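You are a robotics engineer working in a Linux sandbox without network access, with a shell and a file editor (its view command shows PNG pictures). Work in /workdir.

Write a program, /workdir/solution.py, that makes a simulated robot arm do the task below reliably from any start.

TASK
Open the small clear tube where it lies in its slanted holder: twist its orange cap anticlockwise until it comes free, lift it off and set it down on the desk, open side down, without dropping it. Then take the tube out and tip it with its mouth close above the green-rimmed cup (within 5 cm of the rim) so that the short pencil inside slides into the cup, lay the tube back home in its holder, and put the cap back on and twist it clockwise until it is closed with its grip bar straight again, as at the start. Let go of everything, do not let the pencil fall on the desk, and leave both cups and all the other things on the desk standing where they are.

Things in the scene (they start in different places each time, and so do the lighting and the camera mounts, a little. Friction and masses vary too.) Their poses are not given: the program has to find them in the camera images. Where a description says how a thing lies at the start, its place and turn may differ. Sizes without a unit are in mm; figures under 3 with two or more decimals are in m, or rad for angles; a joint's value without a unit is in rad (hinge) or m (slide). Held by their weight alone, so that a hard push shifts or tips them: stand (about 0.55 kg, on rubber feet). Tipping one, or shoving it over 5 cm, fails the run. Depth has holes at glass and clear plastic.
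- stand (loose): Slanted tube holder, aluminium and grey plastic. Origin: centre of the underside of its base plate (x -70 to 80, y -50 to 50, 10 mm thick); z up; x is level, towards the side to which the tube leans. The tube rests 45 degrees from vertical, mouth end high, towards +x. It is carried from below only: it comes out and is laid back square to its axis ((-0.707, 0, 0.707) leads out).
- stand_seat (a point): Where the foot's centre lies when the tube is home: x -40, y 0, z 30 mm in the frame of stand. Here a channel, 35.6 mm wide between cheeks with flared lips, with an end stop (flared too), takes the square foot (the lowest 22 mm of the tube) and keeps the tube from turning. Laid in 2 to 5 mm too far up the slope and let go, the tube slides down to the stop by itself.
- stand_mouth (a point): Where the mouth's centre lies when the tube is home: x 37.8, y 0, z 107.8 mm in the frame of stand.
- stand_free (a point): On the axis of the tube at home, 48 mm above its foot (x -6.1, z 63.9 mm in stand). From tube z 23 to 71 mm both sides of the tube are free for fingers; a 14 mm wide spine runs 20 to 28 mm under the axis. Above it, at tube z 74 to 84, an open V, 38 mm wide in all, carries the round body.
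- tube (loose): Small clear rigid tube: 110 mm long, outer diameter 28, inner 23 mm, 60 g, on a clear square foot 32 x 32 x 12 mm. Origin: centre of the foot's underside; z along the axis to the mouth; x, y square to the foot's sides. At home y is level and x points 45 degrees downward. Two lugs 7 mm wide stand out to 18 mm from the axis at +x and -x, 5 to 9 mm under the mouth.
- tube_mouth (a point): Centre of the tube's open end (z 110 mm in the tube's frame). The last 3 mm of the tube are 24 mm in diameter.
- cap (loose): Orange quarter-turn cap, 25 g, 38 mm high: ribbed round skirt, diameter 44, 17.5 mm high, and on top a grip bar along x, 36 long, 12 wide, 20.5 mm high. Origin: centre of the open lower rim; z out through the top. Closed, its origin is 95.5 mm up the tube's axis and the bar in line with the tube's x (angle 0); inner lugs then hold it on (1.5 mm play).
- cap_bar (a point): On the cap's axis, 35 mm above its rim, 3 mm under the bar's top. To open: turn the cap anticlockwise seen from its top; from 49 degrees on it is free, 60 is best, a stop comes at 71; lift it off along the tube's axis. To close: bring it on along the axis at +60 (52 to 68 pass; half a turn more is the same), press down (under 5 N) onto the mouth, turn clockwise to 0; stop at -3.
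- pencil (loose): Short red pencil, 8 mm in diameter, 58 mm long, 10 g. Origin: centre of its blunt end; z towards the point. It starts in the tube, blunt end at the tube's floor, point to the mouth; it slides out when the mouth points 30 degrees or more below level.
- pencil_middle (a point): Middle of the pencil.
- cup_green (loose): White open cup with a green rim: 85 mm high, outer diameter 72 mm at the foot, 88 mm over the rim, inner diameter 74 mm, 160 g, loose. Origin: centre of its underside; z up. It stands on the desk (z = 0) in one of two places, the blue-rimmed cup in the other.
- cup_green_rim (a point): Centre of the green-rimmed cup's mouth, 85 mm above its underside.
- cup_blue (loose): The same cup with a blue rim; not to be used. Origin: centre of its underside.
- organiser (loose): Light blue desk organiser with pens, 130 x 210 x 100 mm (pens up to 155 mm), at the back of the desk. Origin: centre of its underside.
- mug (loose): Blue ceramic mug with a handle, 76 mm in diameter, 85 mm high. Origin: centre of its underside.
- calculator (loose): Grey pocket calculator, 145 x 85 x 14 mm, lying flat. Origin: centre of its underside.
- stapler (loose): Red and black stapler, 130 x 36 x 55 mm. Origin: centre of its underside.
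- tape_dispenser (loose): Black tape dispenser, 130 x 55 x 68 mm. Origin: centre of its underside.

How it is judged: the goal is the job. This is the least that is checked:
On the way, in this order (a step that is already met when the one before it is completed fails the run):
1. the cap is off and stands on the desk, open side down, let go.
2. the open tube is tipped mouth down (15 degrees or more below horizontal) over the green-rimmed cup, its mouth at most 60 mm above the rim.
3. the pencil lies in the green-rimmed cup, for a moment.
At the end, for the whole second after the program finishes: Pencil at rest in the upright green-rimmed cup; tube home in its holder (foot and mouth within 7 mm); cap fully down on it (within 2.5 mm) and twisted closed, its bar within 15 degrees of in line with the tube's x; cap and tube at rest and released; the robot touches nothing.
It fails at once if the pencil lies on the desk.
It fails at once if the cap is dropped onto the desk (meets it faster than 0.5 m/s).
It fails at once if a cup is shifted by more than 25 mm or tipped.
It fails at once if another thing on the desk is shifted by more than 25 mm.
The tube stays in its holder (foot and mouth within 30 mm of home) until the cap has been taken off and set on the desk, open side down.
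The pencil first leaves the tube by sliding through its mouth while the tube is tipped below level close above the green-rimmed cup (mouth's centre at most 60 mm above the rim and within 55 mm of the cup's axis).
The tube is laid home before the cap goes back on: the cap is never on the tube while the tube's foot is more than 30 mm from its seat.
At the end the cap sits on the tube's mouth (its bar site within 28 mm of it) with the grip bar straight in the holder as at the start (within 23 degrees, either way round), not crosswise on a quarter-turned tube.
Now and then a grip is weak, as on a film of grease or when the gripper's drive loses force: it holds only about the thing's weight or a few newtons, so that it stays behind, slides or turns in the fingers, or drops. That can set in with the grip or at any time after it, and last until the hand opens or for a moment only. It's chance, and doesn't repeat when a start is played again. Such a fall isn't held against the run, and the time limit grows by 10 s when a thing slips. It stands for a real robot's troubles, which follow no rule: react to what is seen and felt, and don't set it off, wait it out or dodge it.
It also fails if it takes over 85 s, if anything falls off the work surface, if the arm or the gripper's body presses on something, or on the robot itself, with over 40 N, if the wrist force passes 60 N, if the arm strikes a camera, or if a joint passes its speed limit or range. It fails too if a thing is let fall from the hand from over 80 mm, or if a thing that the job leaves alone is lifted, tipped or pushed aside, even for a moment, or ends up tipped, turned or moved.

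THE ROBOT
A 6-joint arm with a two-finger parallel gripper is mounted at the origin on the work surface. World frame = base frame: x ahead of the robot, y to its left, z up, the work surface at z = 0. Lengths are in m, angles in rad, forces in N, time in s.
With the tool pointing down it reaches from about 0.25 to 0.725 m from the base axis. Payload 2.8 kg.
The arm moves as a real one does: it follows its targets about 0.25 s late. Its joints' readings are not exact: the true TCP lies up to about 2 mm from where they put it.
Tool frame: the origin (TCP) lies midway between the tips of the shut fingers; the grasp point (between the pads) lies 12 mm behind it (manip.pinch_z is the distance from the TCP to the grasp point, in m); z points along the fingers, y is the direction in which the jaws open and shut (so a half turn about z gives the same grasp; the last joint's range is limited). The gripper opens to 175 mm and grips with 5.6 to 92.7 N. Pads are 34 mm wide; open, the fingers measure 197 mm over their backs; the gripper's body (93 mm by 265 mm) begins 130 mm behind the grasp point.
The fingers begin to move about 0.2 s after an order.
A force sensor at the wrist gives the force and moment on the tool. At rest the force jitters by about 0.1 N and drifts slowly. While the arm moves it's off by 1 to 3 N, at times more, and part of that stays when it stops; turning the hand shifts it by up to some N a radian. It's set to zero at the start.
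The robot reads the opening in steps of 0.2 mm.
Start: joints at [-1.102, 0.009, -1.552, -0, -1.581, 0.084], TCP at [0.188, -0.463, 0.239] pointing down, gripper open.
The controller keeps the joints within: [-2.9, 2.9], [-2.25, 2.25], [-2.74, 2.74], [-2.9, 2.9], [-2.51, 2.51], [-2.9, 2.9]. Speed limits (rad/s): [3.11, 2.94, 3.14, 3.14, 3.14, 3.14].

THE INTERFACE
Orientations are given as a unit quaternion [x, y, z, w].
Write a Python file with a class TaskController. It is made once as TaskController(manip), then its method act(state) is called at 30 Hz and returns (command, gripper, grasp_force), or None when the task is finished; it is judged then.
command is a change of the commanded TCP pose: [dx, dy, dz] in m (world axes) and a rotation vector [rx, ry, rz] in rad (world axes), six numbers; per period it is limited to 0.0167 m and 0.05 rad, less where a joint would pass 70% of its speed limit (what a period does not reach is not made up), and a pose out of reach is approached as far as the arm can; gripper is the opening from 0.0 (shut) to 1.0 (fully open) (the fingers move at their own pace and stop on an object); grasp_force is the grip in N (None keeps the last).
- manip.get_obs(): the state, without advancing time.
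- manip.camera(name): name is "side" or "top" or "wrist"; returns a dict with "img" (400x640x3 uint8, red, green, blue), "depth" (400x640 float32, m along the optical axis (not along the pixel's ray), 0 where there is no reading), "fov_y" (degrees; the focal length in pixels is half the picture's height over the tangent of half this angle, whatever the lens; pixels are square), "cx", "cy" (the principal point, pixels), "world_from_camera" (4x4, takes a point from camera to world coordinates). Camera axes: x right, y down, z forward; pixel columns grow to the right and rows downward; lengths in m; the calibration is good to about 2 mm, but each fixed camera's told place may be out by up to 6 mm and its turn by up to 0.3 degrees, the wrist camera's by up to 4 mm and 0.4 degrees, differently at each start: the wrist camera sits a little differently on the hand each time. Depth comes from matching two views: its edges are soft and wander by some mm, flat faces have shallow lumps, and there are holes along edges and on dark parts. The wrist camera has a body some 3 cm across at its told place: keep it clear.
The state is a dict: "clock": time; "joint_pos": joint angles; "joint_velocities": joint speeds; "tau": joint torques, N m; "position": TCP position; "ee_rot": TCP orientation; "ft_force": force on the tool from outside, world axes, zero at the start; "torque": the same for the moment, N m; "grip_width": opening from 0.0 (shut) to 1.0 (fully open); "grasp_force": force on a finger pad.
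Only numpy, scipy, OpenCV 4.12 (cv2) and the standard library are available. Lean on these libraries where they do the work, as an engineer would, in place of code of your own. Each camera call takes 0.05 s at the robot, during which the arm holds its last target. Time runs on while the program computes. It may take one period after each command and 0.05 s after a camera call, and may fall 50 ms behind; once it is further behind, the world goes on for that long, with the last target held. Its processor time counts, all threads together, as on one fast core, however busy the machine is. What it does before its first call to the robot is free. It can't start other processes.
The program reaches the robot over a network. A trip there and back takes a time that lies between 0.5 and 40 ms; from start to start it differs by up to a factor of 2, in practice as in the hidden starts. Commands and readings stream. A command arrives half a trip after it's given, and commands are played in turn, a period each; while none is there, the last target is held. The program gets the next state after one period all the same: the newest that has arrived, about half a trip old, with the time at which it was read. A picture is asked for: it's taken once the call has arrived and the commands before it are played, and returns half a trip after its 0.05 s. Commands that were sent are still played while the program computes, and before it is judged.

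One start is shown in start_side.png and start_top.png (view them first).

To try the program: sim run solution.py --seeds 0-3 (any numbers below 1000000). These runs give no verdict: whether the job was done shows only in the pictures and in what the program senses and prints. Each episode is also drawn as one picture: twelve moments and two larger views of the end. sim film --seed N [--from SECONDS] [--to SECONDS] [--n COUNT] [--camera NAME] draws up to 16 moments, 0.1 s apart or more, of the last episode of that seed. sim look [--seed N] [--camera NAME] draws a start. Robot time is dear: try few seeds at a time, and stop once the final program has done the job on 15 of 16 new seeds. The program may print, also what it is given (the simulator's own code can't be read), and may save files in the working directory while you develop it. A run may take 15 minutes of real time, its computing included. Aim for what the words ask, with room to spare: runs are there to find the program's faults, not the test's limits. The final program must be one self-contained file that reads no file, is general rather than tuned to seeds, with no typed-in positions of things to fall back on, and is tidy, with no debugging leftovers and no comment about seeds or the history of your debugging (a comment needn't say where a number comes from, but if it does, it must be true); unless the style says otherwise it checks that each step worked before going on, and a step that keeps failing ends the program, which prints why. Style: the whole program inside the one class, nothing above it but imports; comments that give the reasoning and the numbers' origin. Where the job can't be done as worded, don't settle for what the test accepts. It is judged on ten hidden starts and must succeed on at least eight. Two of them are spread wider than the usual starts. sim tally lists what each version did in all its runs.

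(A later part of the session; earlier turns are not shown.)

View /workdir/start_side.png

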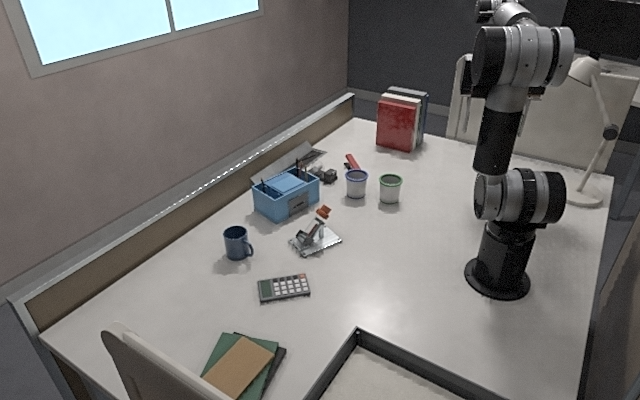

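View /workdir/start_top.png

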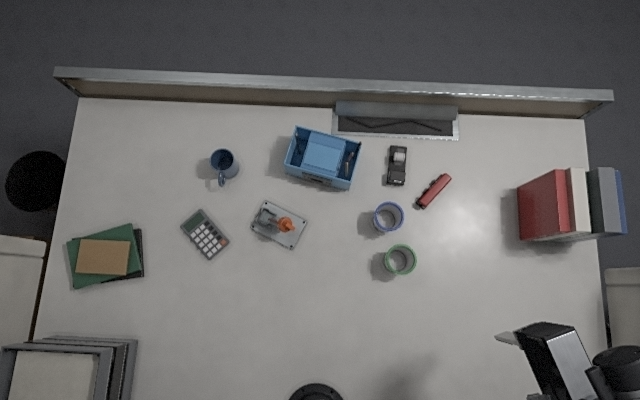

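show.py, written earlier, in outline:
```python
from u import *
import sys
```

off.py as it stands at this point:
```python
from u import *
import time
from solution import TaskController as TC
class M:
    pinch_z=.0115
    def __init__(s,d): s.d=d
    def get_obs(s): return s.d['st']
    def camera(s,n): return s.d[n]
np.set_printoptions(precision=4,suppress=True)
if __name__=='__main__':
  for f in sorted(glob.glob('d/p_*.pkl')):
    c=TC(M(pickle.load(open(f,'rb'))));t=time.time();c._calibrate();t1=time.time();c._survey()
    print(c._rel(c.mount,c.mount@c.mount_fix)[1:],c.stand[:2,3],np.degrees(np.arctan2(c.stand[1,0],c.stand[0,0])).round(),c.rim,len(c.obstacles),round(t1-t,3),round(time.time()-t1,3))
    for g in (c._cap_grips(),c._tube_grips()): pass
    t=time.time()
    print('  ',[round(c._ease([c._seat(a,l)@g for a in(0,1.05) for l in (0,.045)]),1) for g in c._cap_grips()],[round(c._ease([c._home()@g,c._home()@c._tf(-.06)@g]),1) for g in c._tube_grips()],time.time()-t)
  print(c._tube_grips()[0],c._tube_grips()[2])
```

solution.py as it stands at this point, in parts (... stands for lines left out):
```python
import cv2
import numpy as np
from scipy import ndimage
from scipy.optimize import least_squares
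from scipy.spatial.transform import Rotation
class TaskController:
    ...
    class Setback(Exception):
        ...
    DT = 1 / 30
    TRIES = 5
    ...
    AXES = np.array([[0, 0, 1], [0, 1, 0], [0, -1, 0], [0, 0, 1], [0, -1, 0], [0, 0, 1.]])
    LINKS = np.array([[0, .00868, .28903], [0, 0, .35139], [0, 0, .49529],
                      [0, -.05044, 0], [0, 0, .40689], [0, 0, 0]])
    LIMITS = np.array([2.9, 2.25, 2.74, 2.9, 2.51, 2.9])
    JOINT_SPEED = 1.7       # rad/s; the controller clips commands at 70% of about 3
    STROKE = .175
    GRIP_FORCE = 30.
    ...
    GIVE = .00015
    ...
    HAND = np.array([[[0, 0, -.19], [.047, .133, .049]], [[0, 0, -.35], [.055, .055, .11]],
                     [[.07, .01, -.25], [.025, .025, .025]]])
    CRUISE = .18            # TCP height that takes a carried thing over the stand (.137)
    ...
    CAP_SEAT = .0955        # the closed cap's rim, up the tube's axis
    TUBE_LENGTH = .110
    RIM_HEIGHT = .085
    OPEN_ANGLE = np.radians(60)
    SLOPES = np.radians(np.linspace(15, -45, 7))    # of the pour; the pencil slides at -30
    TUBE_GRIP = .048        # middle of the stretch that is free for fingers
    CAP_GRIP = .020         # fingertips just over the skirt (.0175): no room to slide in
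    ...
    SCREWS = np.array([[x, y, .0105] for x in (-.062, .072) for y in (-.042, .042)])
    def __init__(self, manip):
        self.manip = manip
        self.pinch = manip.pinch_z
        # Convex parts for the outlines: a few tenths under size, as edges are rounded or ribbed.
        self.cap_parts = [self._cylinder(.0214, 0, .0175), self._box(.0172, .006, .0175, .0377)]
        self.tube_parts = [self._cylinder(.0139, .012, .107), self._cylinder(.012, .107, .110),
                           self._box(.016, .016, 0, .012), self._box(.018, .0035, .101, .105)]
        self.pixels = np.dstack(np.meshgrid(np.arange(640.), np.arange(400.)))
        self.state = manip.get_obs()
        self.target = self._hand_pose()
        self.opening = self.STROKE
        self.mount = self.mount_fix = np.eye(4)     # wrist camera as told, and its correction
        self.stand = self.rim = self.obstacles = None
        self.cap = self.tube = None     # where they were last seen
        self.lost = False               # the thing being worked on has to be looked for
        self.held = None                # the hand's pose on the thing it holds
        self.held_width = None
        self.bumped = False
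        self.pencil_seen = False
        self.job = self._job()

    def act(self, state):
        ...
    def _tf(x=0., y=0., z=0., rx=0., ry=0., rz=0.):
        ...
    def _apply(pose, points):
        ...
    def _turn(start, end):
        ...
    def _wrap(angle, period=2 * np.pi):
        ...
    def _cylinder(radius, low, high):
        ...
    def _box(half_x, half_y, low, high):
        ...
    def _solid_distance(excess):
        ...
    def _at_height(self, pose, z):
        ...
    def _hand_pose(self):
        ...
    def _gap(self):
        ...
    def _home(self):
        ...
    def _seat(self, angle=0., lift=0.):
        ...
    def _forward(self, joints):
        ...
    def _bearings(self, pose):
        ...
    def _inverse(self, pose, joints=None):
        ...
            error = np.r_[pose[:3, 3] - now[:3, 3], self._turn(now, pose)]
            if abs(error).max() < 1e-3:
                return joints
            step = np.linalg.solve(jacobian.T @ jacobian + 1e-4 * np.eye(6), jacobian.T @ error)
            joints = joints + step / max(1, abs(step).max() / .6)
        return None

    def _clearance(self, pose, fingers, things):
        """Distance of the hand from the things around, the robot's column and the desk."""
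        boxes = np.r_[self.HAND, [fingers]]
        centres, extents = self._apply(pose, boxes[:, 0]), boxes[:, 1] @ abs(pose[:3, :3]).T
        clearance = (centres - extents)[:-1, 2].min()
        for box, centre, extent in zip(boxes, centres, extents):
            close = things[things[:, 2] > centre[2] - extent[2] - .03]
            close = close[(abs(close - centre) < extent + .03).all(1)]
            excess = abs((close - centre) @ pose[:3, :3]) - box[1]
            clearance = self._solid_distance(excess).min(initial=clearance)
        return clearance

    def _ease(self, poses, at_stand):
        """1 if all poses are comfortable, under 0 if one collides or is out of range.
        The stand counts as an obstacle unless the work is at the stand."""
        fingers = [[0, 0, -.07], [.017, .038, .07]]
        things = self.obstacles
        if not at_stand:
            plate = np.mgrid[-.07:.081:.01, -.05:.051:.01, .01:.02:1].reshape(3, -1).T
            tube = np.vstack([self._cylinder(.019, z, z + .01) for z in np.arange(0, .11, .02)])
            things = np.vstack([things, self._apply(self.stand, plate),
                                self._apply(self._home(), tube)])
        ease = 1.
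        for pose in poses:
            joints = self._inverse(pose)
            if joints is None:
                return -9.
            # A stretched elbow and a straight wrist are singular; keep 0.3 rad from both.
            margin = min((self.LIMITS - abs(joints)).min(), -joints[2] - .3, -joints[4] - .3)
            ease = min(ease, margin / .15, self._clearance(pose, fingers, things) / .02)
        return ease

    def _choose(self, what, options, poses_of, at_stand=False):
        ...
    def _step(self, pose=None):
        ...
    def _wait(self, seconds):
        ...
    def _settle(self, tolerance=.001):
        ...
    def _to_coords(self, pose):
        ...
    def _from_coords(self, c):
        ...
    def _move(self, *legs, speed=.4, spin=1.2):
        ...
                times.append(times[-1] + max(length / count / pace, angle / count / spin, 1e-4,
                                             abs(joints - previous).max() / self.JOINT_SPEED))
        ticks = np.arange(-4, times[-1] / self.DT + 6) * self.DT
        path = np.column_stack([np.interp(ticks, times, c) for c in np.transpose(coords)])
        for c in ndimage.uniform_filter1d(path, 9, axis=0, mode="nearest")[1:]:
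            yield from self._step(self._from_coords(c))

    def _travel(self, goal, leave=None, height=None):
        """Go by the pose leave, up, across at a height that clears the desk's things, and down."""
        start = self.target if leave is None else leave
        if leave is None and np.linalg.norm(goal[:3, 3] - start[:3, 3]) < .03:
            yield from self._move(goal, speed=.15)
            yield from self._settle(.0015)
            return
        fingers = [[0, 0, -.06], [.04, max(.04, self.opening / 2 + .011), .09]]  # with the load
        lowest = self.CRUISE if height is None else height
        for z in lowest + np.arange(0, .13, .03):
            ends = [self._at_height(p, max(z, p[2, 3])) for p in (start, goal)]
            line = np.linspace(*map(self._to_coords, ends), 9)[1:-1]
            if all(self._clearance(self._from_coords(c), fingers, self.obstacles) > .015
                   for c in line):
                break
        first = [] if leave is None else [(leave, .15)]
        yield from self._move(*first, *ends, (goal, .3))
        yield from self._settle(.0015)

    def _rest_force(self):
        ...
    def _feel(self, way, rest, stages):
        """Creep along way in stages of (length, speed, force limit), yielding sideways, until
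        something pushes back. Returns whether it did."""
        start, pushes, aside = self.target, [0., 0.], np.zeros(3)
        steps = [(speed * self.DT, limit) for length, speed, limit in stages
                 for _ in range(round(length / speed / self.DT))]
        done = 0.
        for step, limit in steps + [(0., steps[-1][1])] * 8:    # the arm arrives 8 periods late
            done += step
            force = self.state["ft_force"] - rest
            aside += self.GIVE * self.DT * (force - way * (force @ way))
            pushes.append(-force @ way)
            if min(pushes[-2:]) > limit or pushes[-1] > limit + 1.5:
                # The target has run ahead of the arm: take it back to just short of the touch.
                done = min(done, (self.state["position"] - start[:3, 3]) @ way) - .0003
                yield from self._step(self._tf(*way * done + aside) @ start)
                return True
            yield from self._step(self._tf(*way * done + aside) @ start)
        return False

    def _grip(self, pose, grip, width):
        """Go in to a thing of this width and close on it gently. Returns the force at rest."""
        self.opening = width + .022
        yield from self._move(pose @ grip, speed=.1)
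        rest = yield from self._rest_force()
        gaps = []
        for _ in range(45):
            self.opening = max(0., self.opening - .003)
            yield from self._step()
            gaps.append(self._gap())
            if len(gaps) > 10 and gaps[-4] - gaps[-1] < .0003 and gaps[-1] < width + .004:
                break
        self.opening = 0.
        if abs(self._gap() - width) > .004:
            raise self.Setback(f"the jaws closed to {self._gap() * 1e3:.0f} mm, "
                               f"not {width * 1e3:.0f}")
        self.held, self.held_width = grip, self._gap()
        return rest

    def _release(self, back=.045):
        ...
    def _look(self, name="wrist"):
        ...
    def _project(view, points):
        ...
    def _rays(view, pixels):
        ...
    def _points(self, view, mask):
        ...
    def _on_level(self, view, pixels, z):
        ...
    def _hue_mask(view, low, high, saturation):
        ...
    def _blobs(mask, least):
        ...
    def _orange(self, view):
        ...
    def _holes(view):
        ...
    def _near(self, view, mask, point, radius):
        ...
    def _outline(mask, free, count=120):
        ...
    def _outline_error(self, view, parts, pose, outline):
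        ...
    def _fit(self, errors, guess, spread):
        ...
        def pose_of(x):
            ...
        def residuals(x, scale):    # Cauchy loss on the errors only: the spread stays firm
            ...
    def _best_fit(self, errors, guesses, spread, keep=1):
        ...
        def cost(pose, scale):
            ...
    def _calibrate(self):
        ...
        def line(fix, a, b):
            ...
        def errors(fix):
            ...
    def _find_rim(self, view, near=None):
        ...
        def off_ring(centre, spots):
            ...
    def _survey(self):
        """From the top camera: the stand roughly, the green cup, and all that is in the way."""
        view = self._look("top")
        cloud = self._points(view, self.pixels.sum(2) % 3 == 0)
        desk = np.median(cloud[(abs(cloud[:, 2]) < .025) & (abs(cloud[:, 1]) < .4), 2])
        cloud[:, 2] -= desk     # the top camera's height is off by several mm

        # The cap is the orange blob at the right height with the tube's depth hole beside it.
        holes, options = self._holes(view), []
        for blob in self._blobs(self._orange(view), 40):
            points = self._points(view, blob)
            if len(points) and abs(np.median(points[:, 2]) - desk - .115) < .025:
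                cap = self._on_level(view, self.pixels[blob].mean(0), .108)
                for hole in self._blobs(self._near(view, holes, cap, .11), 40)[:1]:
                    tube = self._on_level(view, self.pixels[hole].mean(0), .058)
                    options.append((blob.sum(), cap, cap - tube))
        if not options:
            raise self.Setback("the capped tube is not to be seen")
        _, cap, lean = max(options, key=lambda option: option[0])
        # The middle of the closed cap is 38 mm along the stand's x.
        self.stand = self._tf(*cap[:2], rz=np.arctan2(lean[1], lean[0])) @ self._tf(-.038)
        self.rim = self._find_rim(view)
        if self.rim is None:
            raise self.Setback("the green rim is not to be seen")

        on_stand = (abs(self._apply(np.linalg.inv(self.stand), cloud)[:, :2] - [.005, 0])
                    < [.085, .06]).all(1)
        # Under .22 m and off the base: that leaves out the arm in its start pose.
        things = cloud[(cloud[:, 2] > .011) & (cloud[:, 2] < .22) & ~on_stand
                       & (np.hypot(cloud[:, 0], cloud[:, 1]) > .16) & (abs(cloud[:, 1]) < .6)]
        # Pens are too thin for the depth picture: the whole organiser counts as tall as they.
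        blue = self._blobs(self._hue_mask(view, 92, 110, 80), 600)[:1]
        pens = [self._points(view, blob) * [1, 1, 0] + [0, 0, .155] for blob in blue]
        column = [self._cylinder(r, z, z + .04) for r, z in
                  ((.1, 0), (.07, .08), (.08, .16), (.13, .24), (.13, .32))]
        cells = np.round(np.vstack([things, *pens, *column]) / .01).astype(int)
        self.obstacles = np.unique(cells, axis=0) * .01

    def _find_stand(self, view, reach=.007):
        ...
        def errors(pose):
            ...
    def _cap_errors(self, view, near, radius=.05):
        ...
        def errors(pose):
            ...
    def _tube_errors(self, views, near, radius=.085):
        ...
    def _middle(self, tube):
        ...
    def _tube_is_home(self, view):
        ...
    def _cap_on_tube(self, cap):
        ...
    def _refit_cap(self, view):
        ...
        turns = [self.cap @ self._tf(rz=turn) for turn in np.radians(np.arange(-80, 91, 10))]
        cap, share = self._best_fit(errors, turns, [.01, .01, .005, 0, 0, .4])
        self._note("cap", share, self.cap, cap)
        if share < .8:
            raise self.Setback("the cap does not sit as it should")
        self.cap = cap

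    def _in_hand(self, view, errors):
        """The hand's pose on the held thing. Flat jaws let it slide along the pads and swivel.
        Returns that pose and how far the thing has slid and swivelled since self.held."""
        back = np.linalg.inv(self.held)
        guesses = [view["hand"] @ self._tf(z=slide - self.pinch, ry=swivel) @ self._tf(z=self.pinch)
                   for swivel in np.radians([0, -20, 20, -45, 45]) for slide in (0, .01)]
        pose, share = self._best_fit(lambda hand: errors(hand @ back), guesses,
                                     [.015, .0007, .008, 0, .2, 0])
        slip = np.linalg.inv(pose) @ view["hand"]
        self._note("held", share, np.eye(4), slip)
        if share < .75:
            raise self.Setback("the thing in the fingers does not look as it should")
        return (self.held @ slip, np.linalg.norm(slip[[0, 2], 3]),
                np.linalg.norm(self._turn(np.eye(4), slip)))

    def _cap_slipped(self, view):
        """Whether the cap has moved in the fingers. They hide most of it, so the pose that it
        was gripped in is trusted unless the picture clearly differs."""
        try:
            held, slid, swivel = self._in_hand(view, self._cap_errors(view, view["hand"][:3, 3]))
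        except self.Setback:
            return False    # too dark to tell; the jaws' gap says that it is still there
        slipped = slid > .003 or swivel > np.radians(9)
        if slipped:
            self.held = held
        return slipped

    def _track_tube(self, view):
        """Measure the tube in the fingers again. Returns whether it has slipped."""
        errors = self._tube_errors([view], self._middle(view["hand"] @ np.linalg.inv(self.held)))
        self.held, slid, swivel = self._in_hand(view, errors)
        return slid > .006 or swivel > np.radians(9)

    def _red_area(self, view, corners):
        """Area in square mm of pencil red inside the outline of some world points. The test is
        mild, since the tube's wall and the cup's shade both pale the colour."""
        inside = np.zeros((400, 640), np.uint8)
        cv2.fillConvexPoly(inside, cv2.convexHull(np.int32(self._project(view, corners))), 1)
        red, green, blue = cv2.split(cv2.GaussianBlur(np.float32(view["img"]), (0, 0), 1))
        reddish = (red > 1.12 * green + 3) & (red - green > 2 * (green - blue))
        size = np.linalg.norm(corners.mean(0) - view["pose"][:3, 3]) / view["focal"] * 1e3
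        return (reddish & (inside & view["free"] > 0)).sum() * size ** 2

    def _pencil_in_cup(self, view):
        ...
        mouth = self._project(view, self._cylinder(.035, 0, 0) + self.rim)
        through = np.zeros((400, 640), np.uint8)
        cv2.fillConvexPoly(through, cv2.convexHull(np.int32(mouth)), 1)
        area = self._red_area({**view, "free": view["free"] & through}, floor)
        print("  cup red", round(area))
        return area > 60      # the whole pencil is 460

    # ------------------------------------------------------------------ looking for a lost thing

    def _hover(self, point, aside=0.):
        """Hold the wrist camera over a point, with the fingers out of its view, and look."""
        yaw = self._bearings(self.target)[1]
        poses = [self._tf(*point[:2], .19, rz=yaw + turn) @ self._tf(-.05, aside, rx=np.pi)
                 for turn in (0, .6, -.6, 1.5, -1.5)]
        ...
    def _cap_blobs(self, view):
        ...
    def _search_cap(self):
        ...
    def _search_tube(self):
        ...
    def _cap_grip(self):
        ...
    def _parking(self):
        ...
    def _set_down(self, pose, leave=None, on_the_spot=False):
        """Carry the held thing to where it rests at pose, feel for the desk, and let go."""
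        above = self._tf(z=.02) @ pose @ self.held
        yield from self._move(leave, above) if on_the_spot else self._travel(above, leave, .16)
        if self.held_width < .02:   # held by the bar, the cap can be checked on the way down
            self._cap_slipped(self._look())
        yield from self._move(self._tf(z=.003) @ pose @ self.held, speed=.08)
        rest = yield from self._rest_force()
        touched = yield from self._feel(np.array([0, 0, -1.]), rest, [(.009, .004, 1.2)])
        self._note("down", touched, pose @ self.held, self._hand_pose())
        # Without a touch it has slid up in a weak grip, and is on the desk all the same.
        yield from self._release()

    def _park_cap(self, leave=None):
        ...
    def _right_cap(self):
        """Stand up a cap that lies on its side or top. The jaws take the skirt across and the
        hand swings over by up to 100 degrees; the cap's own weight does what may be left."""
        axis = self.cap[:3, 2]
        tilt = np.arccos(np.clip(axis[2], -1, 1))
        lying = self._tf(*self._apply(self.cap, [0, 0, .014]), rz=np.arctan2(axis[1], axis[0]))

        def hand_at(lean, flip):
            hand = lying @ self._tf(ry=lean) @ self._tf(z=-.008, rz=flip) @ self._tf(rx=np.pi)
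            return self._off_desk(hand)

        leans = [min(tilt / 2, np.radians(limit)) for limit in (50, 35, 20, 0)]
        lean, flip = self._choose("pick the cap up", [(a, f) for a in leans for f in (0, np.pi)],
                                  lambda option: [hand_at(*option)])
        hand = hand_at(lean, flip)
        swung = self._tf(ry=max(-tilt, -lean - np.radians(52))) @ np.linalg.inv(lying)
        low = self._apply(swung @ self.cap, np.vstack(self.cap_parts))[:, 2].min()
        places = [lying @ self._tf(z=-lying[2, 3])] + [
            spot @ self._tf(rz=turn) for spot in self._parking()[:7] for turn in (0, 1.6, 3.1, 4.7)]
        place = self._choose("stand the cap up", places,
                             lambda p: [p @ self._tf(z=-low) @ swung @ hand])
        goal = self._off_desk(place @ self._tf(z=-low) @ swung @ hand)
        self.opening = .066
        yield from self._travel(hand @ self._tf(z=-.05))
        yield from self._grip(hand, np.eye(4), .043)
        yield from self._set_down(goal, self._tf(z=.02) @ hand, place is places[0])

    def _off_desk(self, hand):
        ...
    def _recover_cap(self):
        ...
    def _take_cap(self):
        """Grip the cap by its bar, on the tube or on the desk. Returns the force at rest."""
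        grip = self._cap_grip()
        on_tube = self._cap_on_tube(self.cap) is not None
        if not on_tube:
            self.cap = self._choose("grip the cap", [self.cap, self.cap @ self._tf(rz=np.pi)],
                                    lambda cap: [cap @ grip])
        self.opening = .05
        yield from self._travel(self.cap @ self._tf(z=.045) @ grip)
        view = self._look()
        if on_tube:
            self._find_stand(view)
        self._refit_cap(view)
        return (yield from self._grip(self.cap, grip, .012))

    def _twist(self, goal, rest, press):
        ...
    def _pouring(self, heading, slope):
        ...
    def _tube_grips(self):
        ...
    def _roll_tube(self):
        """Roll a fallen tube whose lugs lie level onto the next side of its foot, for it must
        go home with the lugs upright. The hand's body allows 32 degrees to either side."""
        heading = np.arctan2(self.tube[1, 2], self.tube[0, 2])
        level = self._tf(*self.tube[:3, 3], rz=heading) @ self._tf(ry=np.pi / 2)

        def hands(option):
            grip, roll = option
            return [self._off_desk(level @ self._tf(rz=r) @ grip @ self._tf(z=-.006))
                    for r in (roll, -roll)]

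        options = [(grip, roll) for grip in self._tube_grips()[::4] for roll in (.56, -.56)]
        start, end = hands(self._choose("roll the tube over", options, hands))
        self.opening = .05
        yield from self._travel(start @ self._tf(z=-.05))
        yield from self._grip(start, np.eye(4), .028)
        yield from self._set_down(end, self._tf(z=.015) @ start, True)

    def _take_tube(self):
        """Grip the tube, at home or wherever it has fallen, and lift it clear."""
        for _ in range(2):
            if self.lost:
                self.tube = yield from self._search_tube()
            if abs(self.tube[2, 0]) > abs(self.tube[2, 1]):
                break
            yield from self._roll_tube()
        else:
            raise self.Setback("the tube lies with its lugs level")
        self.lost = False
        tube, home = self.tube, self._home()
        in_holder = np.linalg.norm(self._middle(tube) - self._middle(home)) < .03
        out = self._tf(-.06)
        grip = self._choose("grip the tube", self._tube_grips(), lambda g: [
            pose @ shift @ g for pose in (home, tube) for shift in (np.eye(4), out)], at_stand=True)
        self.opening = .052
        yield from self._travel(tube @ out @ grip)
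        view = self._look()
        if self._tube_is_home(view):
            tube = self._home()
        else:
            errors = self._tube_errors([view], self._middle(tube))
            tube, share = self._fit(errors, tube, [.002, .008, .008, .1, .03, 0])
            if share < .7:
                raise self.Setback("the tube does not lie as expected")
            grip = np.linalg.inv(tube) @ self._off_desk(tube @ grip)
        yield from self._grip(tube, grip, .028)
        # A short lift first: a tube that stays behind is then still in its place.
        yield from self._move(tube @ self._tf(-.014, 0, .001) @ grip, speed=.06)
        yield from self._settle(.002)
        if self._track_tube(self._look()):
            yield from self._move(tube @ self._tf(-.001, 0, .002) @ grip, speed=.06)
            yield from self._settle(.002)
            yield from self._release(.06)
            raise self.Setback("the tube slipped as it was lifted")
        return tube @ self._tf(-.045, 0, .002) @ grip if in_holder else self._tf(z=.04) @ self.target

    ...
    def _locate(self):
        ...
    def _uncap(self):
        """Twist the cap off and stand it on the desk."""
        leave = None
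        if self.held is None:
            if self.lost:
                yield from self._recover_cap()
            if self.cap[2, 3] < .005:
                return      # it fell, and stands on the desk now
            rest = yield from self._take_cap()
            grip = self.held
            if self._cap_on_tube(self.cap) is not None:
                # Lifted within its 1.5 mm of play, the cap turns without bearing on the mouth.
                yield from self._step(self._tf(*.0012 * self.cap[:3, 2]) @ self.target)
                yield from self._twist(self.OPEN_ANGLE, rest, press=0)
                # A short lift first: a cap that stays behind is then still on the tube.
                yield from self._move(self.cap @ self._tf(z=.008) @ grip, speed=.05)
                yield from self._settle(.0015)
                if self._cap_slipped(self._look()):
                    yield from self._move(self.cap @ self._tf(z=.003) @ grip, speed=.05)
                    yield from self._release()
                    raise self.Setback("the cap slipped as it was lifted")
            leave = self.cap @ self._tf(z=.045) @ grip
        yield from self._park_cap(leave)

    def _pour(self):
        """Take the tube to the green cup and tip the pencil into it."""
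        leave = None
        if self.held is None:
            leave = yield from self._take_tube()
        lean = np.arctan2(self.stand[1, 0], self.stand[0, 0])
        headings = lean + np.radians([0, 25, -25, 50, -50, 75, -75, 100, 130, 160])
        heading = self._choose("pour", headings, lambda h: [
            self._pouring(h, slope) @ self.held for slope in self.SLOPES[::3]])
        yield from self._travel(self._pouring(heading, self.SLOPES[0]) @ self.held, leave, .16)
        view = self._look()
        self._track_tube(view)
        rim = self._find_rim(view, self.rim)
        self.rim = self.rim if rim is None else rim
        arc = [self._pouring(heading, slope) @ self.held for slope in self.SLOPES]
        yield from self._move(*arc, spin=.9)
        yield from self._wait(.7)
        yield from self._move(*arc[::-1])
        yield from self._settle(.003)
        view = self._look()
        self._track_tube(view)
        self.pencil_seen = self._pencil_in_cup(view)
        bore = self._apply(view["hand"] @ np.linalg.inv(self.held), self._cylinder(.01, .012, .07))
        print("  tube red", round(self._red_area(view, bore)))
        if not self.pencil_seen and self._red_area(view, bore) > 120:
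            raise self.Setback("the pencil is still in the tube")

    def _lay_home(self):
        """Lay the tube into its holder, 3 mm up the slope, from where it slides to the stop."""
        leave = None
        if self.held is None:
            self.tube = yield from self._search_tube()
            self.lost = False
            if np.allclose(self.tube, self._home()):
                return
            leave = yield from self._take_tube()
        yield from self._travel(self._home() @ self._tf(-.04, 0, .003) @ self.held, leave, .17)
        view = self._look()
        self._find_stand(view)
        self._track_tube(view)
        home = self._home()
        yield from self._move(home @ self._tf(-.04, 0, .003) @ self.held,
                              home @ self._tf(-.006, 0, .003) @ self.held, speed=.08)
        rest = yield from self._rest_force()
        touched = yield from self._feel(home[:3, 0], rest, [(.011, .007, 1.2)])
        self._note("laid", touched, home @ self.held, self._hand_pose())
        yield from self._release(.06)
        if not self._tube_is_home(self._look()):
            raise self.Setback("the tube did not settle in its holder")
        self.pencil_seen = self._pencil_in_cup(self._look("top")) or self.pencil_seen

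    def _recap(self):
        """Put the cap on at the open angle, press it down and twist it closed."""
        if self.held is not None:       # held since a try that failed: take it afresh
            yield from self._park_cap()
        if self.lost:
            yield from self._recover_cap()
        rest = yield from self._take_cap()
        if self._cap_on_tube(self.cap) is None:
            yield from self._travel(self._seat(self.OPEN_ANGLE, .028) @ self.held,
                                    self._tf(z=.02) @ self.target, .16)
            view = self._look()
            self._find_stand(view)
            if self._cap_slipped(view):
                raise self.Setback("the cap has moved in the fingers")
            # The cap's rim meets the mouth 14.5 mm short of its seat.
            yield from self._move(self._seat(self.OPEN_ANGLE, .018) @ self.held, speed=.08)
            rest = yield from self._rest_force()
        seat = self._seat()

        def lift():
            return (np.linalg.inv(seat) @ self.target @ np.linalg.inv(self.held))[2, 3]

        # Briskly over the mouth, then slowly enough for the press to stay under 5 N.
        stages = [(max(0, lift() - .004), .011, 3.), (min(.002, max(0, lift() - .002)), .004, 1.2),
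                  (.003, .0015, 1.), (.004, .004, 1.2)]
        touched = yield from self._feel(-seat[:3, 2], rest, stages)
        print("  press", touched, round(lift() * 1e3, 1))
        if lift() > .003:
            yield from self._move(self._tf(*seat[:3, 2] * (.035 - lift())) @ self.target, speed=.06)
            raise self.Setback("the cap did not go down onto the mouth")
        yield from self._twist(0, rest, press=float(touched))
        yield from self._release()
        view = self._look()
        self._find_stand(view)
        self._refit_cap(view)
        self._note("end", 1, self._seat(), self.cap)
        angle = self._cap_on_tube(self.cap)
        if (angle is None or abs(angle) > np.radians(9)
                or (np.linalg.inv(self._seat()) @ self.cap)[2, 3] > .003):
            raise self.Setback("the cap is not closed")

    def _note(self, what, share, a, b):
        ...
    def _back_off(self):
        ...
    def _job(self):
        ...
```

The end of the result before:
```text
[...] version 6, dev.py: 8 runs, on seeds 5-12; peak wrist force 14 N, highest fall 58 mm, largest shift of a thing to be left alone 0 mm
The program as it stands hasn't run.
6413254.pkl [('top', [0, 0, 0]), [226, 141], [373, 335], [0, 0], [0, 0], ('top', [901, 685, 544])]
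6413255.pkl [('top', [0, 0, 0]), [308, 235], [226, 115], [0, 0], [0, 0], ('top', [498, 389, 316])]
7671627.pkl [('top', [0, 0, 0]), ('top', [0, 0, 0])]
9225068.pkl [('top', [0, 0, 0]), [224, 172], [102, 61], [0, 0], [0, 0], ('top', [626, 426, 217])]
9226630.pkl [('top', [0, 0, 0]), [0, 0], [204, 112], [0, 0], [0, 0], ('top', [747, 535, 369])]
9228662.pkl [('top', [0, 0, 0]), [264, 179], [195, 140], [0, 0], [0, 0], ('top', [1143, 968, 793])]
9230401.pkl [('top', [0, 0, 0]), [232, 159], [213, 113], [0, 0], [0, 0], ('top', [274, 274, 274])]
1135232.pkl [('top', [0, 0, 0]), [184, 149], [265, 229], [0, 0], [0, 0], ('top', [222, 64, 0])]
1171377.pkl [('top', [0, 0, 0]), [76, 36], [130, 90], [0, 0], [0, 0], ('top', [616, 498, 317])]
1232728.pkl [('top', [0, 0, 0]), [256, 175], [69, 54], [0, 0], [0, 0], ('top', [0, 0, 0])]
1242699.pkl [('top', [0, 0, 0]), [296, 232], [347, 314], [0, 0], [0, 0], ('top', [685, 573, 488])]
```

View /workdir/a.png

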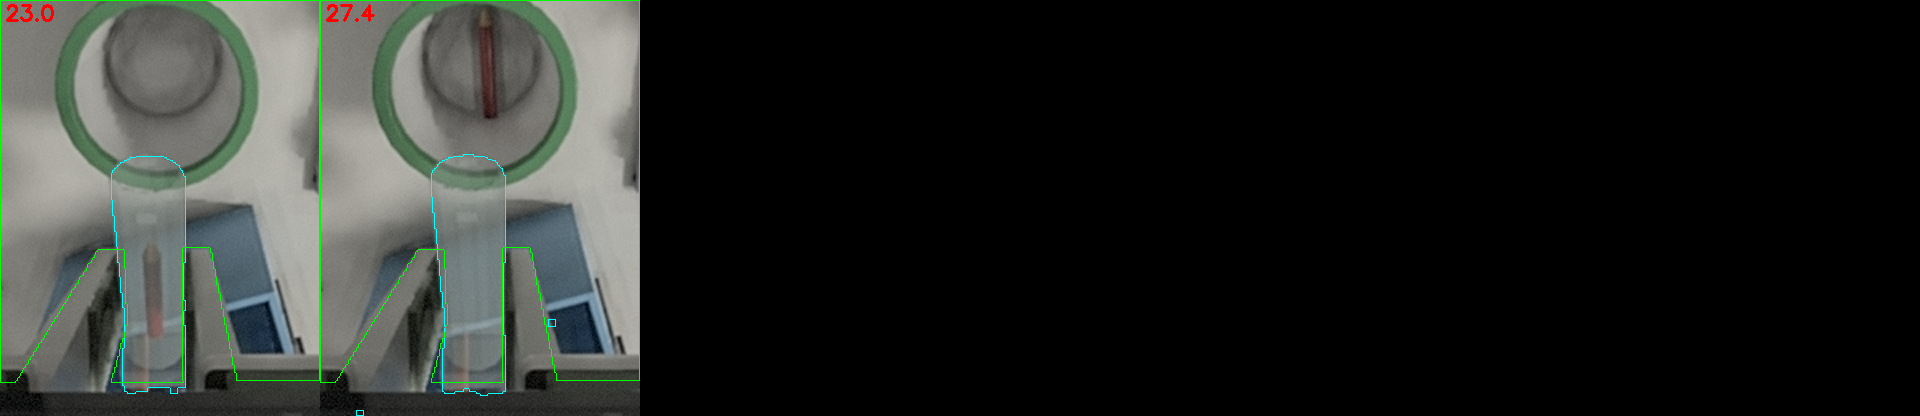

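```bash
cd /workdir; cat > t7.py <<'E'
from show import *
from off import *
for f in sorted(glob.glob('d/r_*'))[1:]:
  log,views,at=pickle.load(open(f,'rb'))
  c=TC(M({'st':log[0][0]}));c.__dict__.update(at)
  G=np.array([(l[0]['clock'],l[0]['grasp_force'],l[0]['grip_width']*175,l[2]) for l in log]);k=(G[:,3]==0)&(G[:,1]<20)
  for t,n,v,st in views:
    if n=='wrist' and 8<t<10.5:
        c.state=st;c._find_stand(v);h=c._home()
        try: e=c._tube_errors([v],h[:3,3],.03)
        except Exception as x: print(x);continue
        print(f[-11:],[round(float(np.mean(e(h@c._tf(z=z))>1.2)),2) for z in(0,.004,.008,.012)],[round(float(np.mean(abs(e(h@c._tf(z=z)))<1.)),2) for z in(0,.004,.008,.012)],k.sum())
E
python3 t7.py
```

```text
6413254.pkl [0.0, 0.0, 0.0, 0.0] [0.04, 0.11, 0.35, 0.64] 17
the tube is not where it should be
the tube is not where it should be
9225068.pkl [0.0, 0.0, 0.0, 0.0] [0.3, 0.5, 0.61, 0.7] 8
the tube is not where it should be
9228662.pkl [0.0, 0.0, 0.0, 0.0] [0.45, 0.62, 0.67, 0.72] 8
9230401.pkl [0.0, 0.0, 0.0, 0.02] [0.38, 0.53, 0.64, 0.67] 8
1135232.pkl [0.0, 0.0, 0.0, 0.0] [0.35, 0.6, 0.67, 0.75] 10
1171377.pkl [0.08, 0.06, 0.06, 0.06] [0.29, 0.52, 0.65, 0.68] 8
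1232728.pkl [0.0, 0.0, 0.0, 0.0] [0.31, 0.58, 0.69, 0.73] 8
1242699.pkl [0.06, 0.06, 0.08, 0.09] [0.37, 0.57, 0.58, 0.6] 261
```

```bash
cd /workdir; python3 - <<'E'
exec(open('ed.py').read())
between("    def _clearance(","    def _ease(",'''    def _box_distance(self, pose, boxes, things):
        """Distance from boxes in a frame at pose to the nearest thing, 30 mm at most."""
        distance = .03
        for centre, half in np.array(boxes):
            centre, reach = self._apply(pose, centre), abs(pose[:3, :3]) @ half + .03
            close = things[things[:, 2] > centre[2] - reach[2]]
            close = close[(abs(close - centre) < reach).all(1)]
            excess = abs((close - centre) @ pose[:3, :3]) - half
            distance = self._solid_distance(excess).min(initial=distance)
        return distance

    def _clearance(self, pose, things):
        """Distance of the hand, and of a carried tube, from things and of its body from the desk."""
        fingers = [[0, 0, -.07], [.017, .038, .07]]
        lowest = self._apply(pose, self.HAND[:, 0])[:, 2] - self.HAND[:, 1] @ abs(pose[2, :3])
        clearance = min(lowest.min(), self._box_distance(pose, [*self.HAND, fingers], things))
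        if self.held is not None and self.load == "tube":
            # Without the mouth's end, which is meant to come close to the cup.
            clearance = min(clearance, self._box_distance(
                pose @ np.linalg.inv(self.held), [[[0, 0, .035], [.016, .016, .035]]], things))
        return clearance

''')
rep('''        fingers = [[0, 0, -.07], [.017, .038, .07]]
        things = self.obstacles
''','''        things = self.obstacles
''')
rep("self._clearance(pose, fingers, things) / .02","self._clearance(pose, things) / .02")
between("        fingers = [[0, 0, -.06]","        first = []",'''        for z in height + np.arange(0, .13, .03):
            ends = [self._at_height(pose, max(z, pose[2, 3])) for pose in (start, goal)]
            # Tested 20 mm lower: a carried cap hangs so far under the fingertips.
            line = np.linspace(*map(self._to_coords, ends), 11)[1:-1] - [0, 0, .02, 0, 0, 0]
            if all(self._clearance(self._from_coords(c), self.obstacles) > .012 for c in line):
                break
''')
rep("leave=None, height=None):","leave=None, height=CRUISE):")
rep('''        pens = [self._points(view, blob) * [1, 1, 0] + [0, 0, .155] for blob in blue]''',
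'''        pens = [self._points(view, blob)[::2] * [1, 1, 0] + [0, 0, z]
                for blob in blue for z in (.125, .155)]''')
between("        start, pushes, aside =","    def _grip(",'''        start, pushes, aside, done = self.target, [0., 0.], np.zeros(3), 0.
        ends = np.cumsum([length for length, _, _ in stages])
        overtime = 8    # periods by which the arm arrives late
        while overtime:
            _, speed, limit = stages[min(np.searchsorted(ends, done), len(stages) - 1)]
            overtime -= done >= ends[-1]
            done = min(done + speed * self.DT, ends[-1])
            force = self.state["ft_force"] - rest
            aside += self.GIVE * self.DT * (force - way * (force @ way))
            pushes.append(-force @ way)
            touch = min(pushes[-2:]) > limit or pushes[-1] > limit + 1.5
            if touch:   # the target has run ahead of the arm: take it back to just short of here
                done = min(done, (self.state["position"] - start[:3, 3]) @ way) - .0003
            yield from self._step(self._tf(*way * done + aside) @ start)
            if touch:   # a real touch lasts; noise and a brush against an edge do not
                yield from self._wait(.1)
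                if (rest - self.state["ft_force"]) @ way > .8 * limit:
                    return True
        return False

''')
rep('''    def _grip(self, pose, grip, width):
        """Go in to a thing of this width and close on it gently. Returns the force at rest."""
''','''    def _grip(self, load, pose, grip, width):
        """Go in to the thing at pose and close on it gently. Returns the force at rest."""
''')
rep("self.held, self.held_width = grip, self._gap()\n        return rest\n",'''self.load, self.held, self.held_width = load, grip, self._gap()
        return rest

    def _grip_is_weak(self):
        return self.state["grasp_force"] < self.GRIP_FORCE / 4
''')
rep('''        self.held_width = None
        self.bumped''','''        self.load = self.held_width = None
        self.sight_bias = np.eye(4)     # what the camera adds to self.held for the tube
        self.bumped''')
rep("self._grip(hand, np.eye(4), .043)",'self._grip("lying cap", hand, np.eye(4), .043)')
rep("self._grip(self.cap, grip, .012)",'self._grip("cap", self.cap, grip, .012)')
rep("self._grip(start, np.eye(4), .028)",'self._grip("lying tube", start, np.eye(4), .028)')
rep("        yield from self._grip(tube, grip, .028)\n",'''        yield from self._grip("tube", tube, grip, .028)
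        # One view gives the tube's distance only to some 5 mm, but always wrong in the same
        # way: this picture, taken while it still rests, is the yardstick for the later ones.
        self.sight_bias = np.eye(4)
        self._track_tube(self._look())
        self.held, self.sight_bias = grip, np.linalg.inv(grip) @ self.held
''')
rep("if self.held_width < .02:   # held by the bar, the cap can be checked on the way down",'if self.load == "cap":')
between("    def _in_hand(","    def _red_area(",'''    def _in_hand(self, view, errors, held):
        """How the hand has shifted on the thing since it held it at held; None if the picture
        does not tell. Flat jaws let a thing slide along the pads and swivel between them."""
        back = np.linalg.inv(held)
        guesses = [view["hand"] @ self._tf(z=slide - self.pinch, ry=swivel) @ self._tf(z=self.pinch)
                   for swivel in np.radians([0, -20, 20, -45, 45]) for slide in (0, .01)]
        pose, share = self._best_fit(lambda hand: errors(hand @ back), guesses,
                                     [.015, .0007, .008, 0, .2, 0])
        self._note("held", share, pose, view["hand"])
        if share < .75:
            raise self.Setback("the thing in the fingers does not look as it should")
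        return np.linalg.inv(pose) @ view["hand"]

    def _exceeds(self, shift, length, degrees):
        return (np.linalg.norm(shift[:3, 3]) > length
                or np.linalg.norm(self._turn(np.eye(4), shift)) > np.radians(degrees))

    def _track_cap(self, view):
        """Returns whether the cap has moved in the fingers. They hide most of it, so the pose
        that it was gripped in is trusted unless the picture clearly differs."""
        try:
            shift = self._in_hand(view, self._cap_errors(view, view["hand"][:3, 3]), self.held)
        except self.Setback:
            return False    # too dark to tell; the jaws' gap says that it is still there
        slipped = self._exceeds(shift, .003, 9)
        if slipped:
            self.held = self.held @ shift
        return slipped

    def _track_tube(self, view):
        """Measure the tube in the fingers again. Returns whether it has slipped."""
        seen = self.held @ self.sight_bias
        errors = self._tube_errors([view], self._middle(view["hand"] @ np.linalg.inv(seen)))
        shift = self._in_hand(view, errors, seen)
        self.held = seen @ shift @ np.linalg.inv(self.sight_bias)
        return self._exceeds(shift, .005, 7)

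''')
rep('''since it held it at held; None if the picture
        does not tell. Flat jaws let a thing slide along the pads and swivel between them."""''','''since it held it at held.
        Flat jaws let a thing slide along the pads and swivel between them."""''')
s=s.replace("_cap_slipped","_track_cap")
between("    def _red_area(","    # ------------------------------------------------------------------ looking for",'''    def _shows_pencil(self, view, *regions):
        """Whether 40 square mm of red show inside the outlines of all these sets of world
        points. The test is mild, since the tube's wall and the cup's shade pale the colour."""
        red, green, blue = cv2.split(cv2.GaussianBlur(np.float32(view["img"]), (0, 0), 1))
        tint = red - green
        mask = view["free"] & (tint > np.median(tint[::8, ::8]) + 4) & (tint > 1.5 * (green - blue))
        for corners in regions:
            hull = cv2.convexHull(np.int32(self._project(view, corners)))
            mask &= cv2.fillConvexPoly(np.zeros_like(mask), hull, 1)
        pixel = np.linalg.norm(regions[0].mean(0) - view["pose"][:3, 3]) / view["focal"]
        print("  red", round(mask.sum() * pixel ** 2 * 1e6))
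        return mask.sum() * pixel ** 2 > 40e-6

    def _pencil_in_tube(self, view):
        tube = view["hand"] @ np.linalg.inv(self.held)
        return self._shows_pencil(view, self._apply(tube, self._cylinder(.011, .012, .11)))

    def _pencil_in_cup(self, view, height):
        """Red seen through the cup's mouth, up to this height inside it."""
        return self._shows_pencil(view, self._cylinder(.03, .004, height) + self.rim * [1, 1, 0],
                                  self._cylinder(.036, 0, 0) + self.rim)

''')
between("        yield from self._wait(.7)","    def _lay_home",'''        yield from self._wait(.7)
        stuck = self._pencil_in_tube(self._look())
        yield from self._move(*arc[::-1])
        yield from self._settle(.003)
        view = self._look()
        self._track_tube(view)
        # Two looks, against different backgrounds, so that a red thing behind does not mislead.
        if stuck and self._pencil_in_tube(view) and not self._pencil_in_cup(view, .01):
            raise self.Setback("the pencil is still in the tube")
        self.pencil_seen = self._pencil_in_cup(view, .01)

''')
rep('''self._pencil_in_cup(self._look("top")) or self.pencil_seen''','''self._pencil_in_cup(self._look("top"), .06) or self.pencil_seen''')
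rep("if self._track_tube(self._look()):","if self._track_tube(self._look()) or self._grip_is_weak():")
rep('''"the tube slipped as it was lifted"''','''"the grip on the tube does not hold"''')
rep("                if self._track_cap(self._look()):","                if self._track_cap(self._look()) or self._grip_is_weak():")
rep('''"the cap slipped as it was lifted"''','''"the grip on the cap does not hold"''')
rep('''        if self._cap_on_tube(self.cap) is None:
            yield from self._travel(self._seat(self.OPEN_ANGLE, .028) @ self.held,
                                    self._tf(z=.02) @ self.target, .16)
''','''        if self._cap_on_tube(self.cap) is None:
            gripped = self.target
            yield from self._move(self._tf(z=.008) @ gripped, speed=.05)
            yield from self._settle(.0015)
            if self._track_cap(self._look()) or self._grip_is_weak():
                yield from self._move(self._tf(z=.002) @ gripped, speed=.05)
                yield from self._release()
                raise self.Setback("the grip on the cap does not hold")
            yield from self._travel(self._seat(self.OPEN_ANGLE, .028) @ self.held,
                                    self._tf(z=.025) @ gripped, .16)
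''')
rep("(.003, .0015, 1.), (.004, .004, 1.2)]","(.007, .0015, 1.)]")
save()
E
cat > inj.txt <<'E'

_B2 = TaskController
class TaskController(_B2):
    # FAULTS: list of (grip number, seconds after that grip): the jaws let go for 0.35 s
    def __init__(s,m):
        super().__init__(m); s._n=0; s._t=None; s._was=False
    def act(s,st):
        r=super().act(st)
        h=s.held is not None
        if h and not s._was: s._n+=1; s._t=st['clock']
        s._was=h
        if r is not None:
            for n,dt in FAULTS:
                if n==s._n and 0<=st['clock']-s._t-dt<.35 and s.opening==0: return r[0],(s.held_width+.0015)/.175,r[2]
        return r
E
cat > fault.sh <<'E'
# usage: fault.sh seed faults
(cat solution.py hook.txt inj.txt; echo "FAULTS=$2") > dev_$1.py; sim run dev_$1.py --seeds $1 > out_$1.txt 2>&1; rm dev_$1.py
E
sh fault.sh 10 "[]" & sh fault.sh 13 "[(1,3.9)]" & sh fault.sh 14 "[(2,2.0)]" & sh fault.sh 15 "[(3,2.2)]" & wait; cat out_1[0345].txt
```

```text
seed 10: ran (48.98 s, 0.1 s of it while the program computed)
  peaks (forces smoothed over 0.04 s; joint_speed as a share of its limit): {'wrist_N': 7.32, 'joint_speed': 0.56}
  printed:
    id 17992175479760
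      4.3 cap 1.00 [ 2.2 -0.6  0.2] [-0. -0.  0.]
      9.0 held 0.94 [-0.2 -0.3 -0.4] [ 0.   0.9 -0. ]
      11.6 held 0.94 [-0.3 -0.1 -0.3] [0.  1.1 0. ]
      13.9 down 1.00 [ 0.1 -0.1 -0. ] [0. 0. 0.]
      15.1 cap 0.99 [-0.   0.1 -0.5] [0.  0.  2.3]
      17.1 home 0.99 [ 0.2 -0.   1. ] [ 0.3 -0.  -0. ]
      19.3 held 1.00 [-0.4 -0.2 -2.7] [-0.   0.9 -0. ]
      20.1 held 0.98 [-0.2 -0.   0.8] [-0.  -0.1  0. ]
      22.6 held 1.00 [-0.2  0.   0.1] [ 0.  -0.1  0. ]
      red 0
      26.5 held 1.00 [-0.7  0.   0. ] [ 0.  -1.1 -0. ]
      red 668
      28.8 held 0.96 [-0.  -0.1  0.3] [ 0.  -0.1 -0. ]
      31.3 laid 1.00 [ 1.9 -0.4 -2.8] [ 0.1 -0.  -0. ]
      32.6 home 1.00 [ 0.2 -1.1  1.1] [-0.3  0.  -0. ]
      red 671
      34.7 cap 1.00 [ 0.   0.1 -0.1] [ 0.   0.  -3.1]
      37.5 held 0.95 [-0.4 -0.3 -0.3] [0.  0.9 0. ]
      39.8 held 0.94 [-0.1 -0.3 -0.1] [-0.   0.6  0. ]
      press True 0.5
      47.5 cap 1.00 [ 1.8 -0.1 -0.6] [-0.  -0.  -1.6]
      47.5 end 1.00 [1.8 0.2 0.3] [-0.  -0.  -1.6]
    Done.
seed 10 drawn, picture: /workdir/pics/film_25_10.png
1 run
seed 13: stopped at 44.09 s: the program stopped with an error, or used up its computing time (44.09 s, 1.02 s of it while the program computed)
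  peaks (forces smoothed over 0.04 s; joint_speed as a share of its limit): {'wrist_N': 8.27, 'joint_speed': 0.55}
  printed:
    Traceback (most recent call last):
      File "/workdir/dev_13.py", line 1238, in act
        r=super().act(st)
      File "/workdir/dev_13.py", line 1229, in act
        if r is None or len(s._log)%300==0: _pk.dump((s._log,s._views,{k:v for k,v in s.__dict__.items() if isinstance(v,np.ndarray)}),open('d/r_%s.pkl'%s._id,'wb'))
                                            ~~~~~~~~^^^^^^^^^^^^^^^^^^^^^^^^^^^^^^^^^^^^^^^^^^^^^^^^^^^^^^^^^^^^^^^^^^^^^^^^^^^^^^^^^^^^^^^^^^^^^^^^^^^^^^^^^^^^^^^^^
    OSError: [Errno 27] File too large
    id 17992175482559
      4.9 cap 1.00 [ 1.9 -0.5  0.4] [-0.  0.  0.]
      9.6 held 0.98 [-0.5  0.2 -0.3] [-0.   1.6  0. ]
    11.6 s, opening the tube: it slipped out of the fingers
      13.1 search 0.66 [461.4 182.2  11.1] [53.6  9.  33.9]
      14.5 search 0.74 [477.  182.5  24.1] [ 96.5 -56.3 -26.1]
      15.6 search 0.92 [455.8 167.5  27. ] [ 72.2 121.7  59.6]
      26.7 down 1.00 [-0.2 -0.   0.4] [-0.   0.1  0. ]
      27.9 search 0.74 [516.4 137.9   9.1] [-27.1  90.5 120.9]
      30.1 search 0.66 [526.5 155.9  23.2] [ 94.4 -74.1 -43.3]
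      31.2 search 0.63 [523.8 152.7   9.2] [ 16.1 -46.9 -33.3]
    32.3 s, opening the tube: the cap is nowhere to be seen
      33.9 search 0.68 [514.4 156.    2.5] [  12.    21.3 -125.2]
      35.1 search 0.70 [508.7 148.7   5.1] [-2.3 32.8 75.9]
    36.3 s, opening the tube: the cap is nowhere to be seen
      37.9 search 0.64 [527.9 154.8  21.9] [102.  -65.8 -63.7]
      39.0 search 0.66 [501.6 147.3  24.9] [ 69.1 113.7  63.9]
    40.1 s, opening the tube: the cap is nowhere to be seen
      41.8 search 0.73 [506.1 158.1  29.8] [ 90.2 104.   18.9]
      42.9 search 0.75 [528.1 155.4  13.5] [ 28.5 -61.2 -27.4]
    44.0 s, opening the tube: the cap is nowhere to be seen
    Stopped: opening the tube failed 5 times.
seed 13 drawn, picture: /workdir/pics/film_26_13.png
1 run
seed 14: stopped at 62.42 s: the program stopped with an error, or used up its computing time (62.42 s, 0.27 s of it while the program computed)
  peaks (forces smoothed over 0.04 s; joint_speed as a share of its limit): {'wrist_N': 6.9, 'joint_speed': 0.47}
  printed:
    Traceback (most recent call last):
      File "/workdir/dev_14.py", line 1238, in act
        r=super().act(st)
      File "/workdir/dev_14.py", line 1229, in act
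        if r is None or len(s._log)%300==0: _pk.dump((s._log,s._views,{k:v for k,v in s.__dict__.items() if isinstance(v,np.ndarray)}),open('d/r_%s.pkl'%s._id,'wb'))
                                            ~~~~~~~~^^^^^^^^^^^^^^^^^^^^^^^^^^^^^^^^^^^^^^^^^^^^^^^^^^^^^^^^^^^^^^^^^^^^^^^^^^^^^^^^^^^^^^^^^^^^^^^^^^^^^^^^^^^^^^^^^
    OSError: [Errno 27] File too large
    id 17992175479110
      4.8 cap 1.00 [ 1.9 -0.8  0.9] [ 0.   0.  -1.8]
      9.4 held 0.91 [ 0.3 -0.4 -0.5] [ 0.   1.1 -0. ]
      11.8 held 0.94 [-0.2 -0.3 -0.4] [ 0.   1.3 -0. ]
      15.0 down 1.00 [0.1 0.  3. ] [-0.  0. -0.]
      16.2 cap 1.00 [ 0.   2.1 -0.1] [ 0.   0.  -5.2]
      18.6 home 0.99 [ 0.3 -0.4  0.7] [ 0.1  0.3 -0. ]
      20.8 held 0.96 [ 0.  -0.7 -2.2] [ 0.   2.1 -0. ]
      21.6 held 0.97 [-0.   0.   1.7] [-0.  1. -0.]
    23.5 s, pouring: it slipped out of the fingers
      27.1 search 1.00 [519.2 -66.8  14.4] [ 59.1  73.  -57.7]
      31.1 held 0.97 [ 0.1 -0.5 -4.4] [ 0.  -3.7  0. ]
      31.9 held 0.95 [1.1 0.  7.1] [0.  6.9 0. ]
    34.0 s, pouring: the grip on the tube does not hold
      36.7 search 1.00 [517.2 -68.8  13.4] [ 58.2  74.7 -60.2]
      40.6 held 0.98 [ 0.  -0.6 -0.6] [-0.  2. -0.]
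      41.4 held 0.98 [-0.  -0.   1.2] [0.  0.8 0. ]
      43.3 held 0.96 [-0.  -0.   0.3] [ 0. -0. -0.]
      red 0
      47.1 held 0.98 [ 0.   0.  -0.1] [0. 0. 0.]
      red 0
      49.5 held 0.96 [-0.  -0.   0.1] [-0. -0. -0.]
      52.1 laid 1.00 [ 3.4 -0.  -0.3] [0. 0. 0.]
      53.4 home 1.00 [ 0.2 -0.1  0.8] [ 0.4  0.2 -0. ]
      red 539
      55.8 cap 1.00 [-0.1  0.  -0.1] [0.  0.  5.2]
      58.6 held 0.92 [-0.3 -0.2 -0.7] [-0.  -0.3  0. ]
      60.9 held 0.90 [ 0.  -0.3 -0.4] [-0.   0.1  0. ]
seed 14 drawn, picture: /workdir/pics/film_24_14.png
1 run
seed 15: ran (1.76 s)
  peaks (forces smoothed over 0.04 s; joint_speed as a share of its limit): {'wrist_N': 0.04, 'joint_speed': 0.0}
  printed:
    id 17992175481496
    0.0 s, finding the things: the green rim is not to be seen
    Traceback (most recent call last):
      File "/workdir/dev_15.py", line 1226, in act
        try: r=super().act(st)
               ~~~~~~~~~~~^^^^
      File "/workdir/dev_15.py", line 73, in act
        command = next(self.job, None)
      File "/workdir/dev_15.py", line 1208, in _job
        yield from step()
      File "/workdir/dev_15.py", line 1051, in _locate
        yield from self._travel(self._choose("look", down, lambda pose: [pose], at_stand=True))
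                                ~~~~~~~~~~~~^^^^^^^^^^^^^^^^^^^^^^^^^^^^^^^^^^^^^^^^^^^^^^^^^^
      File "/workdir/dev_15.py", line 215, in _choose
        ease = self._ease(poses_of(option), at_stand)
      File "/workdir/dev_15.py", line 208, in _ease
        ease = min(ease, margin / .15, self._clearance(pose, things) / .02)
                                       ~~~~~~~~~~~~~~~^^^^^^^^^^^^^^
      File "/workdir/dev_15.py", line 185, in _clearance
        clearance = min(lowest.min(), self._box_distance(pose, [*self.HAND, fingers], things))
                                      ~~~~~~~~~~~~~~~~~~^^^^^^^^^^^^^^^^^^^^^^^^^^^^^^^^^^^^^
      File "/workdir/dev_15.py", line 175, in _box_distance
        close = things[things[:, 2] > centre[2] - reach[2]]
                       ~~~~~~^^^^^^
    TypeError: 'NoneType' object is not subscriptable
seed 15 drawn, picture: /workdir/pics/film_27_15.png
1 run
```

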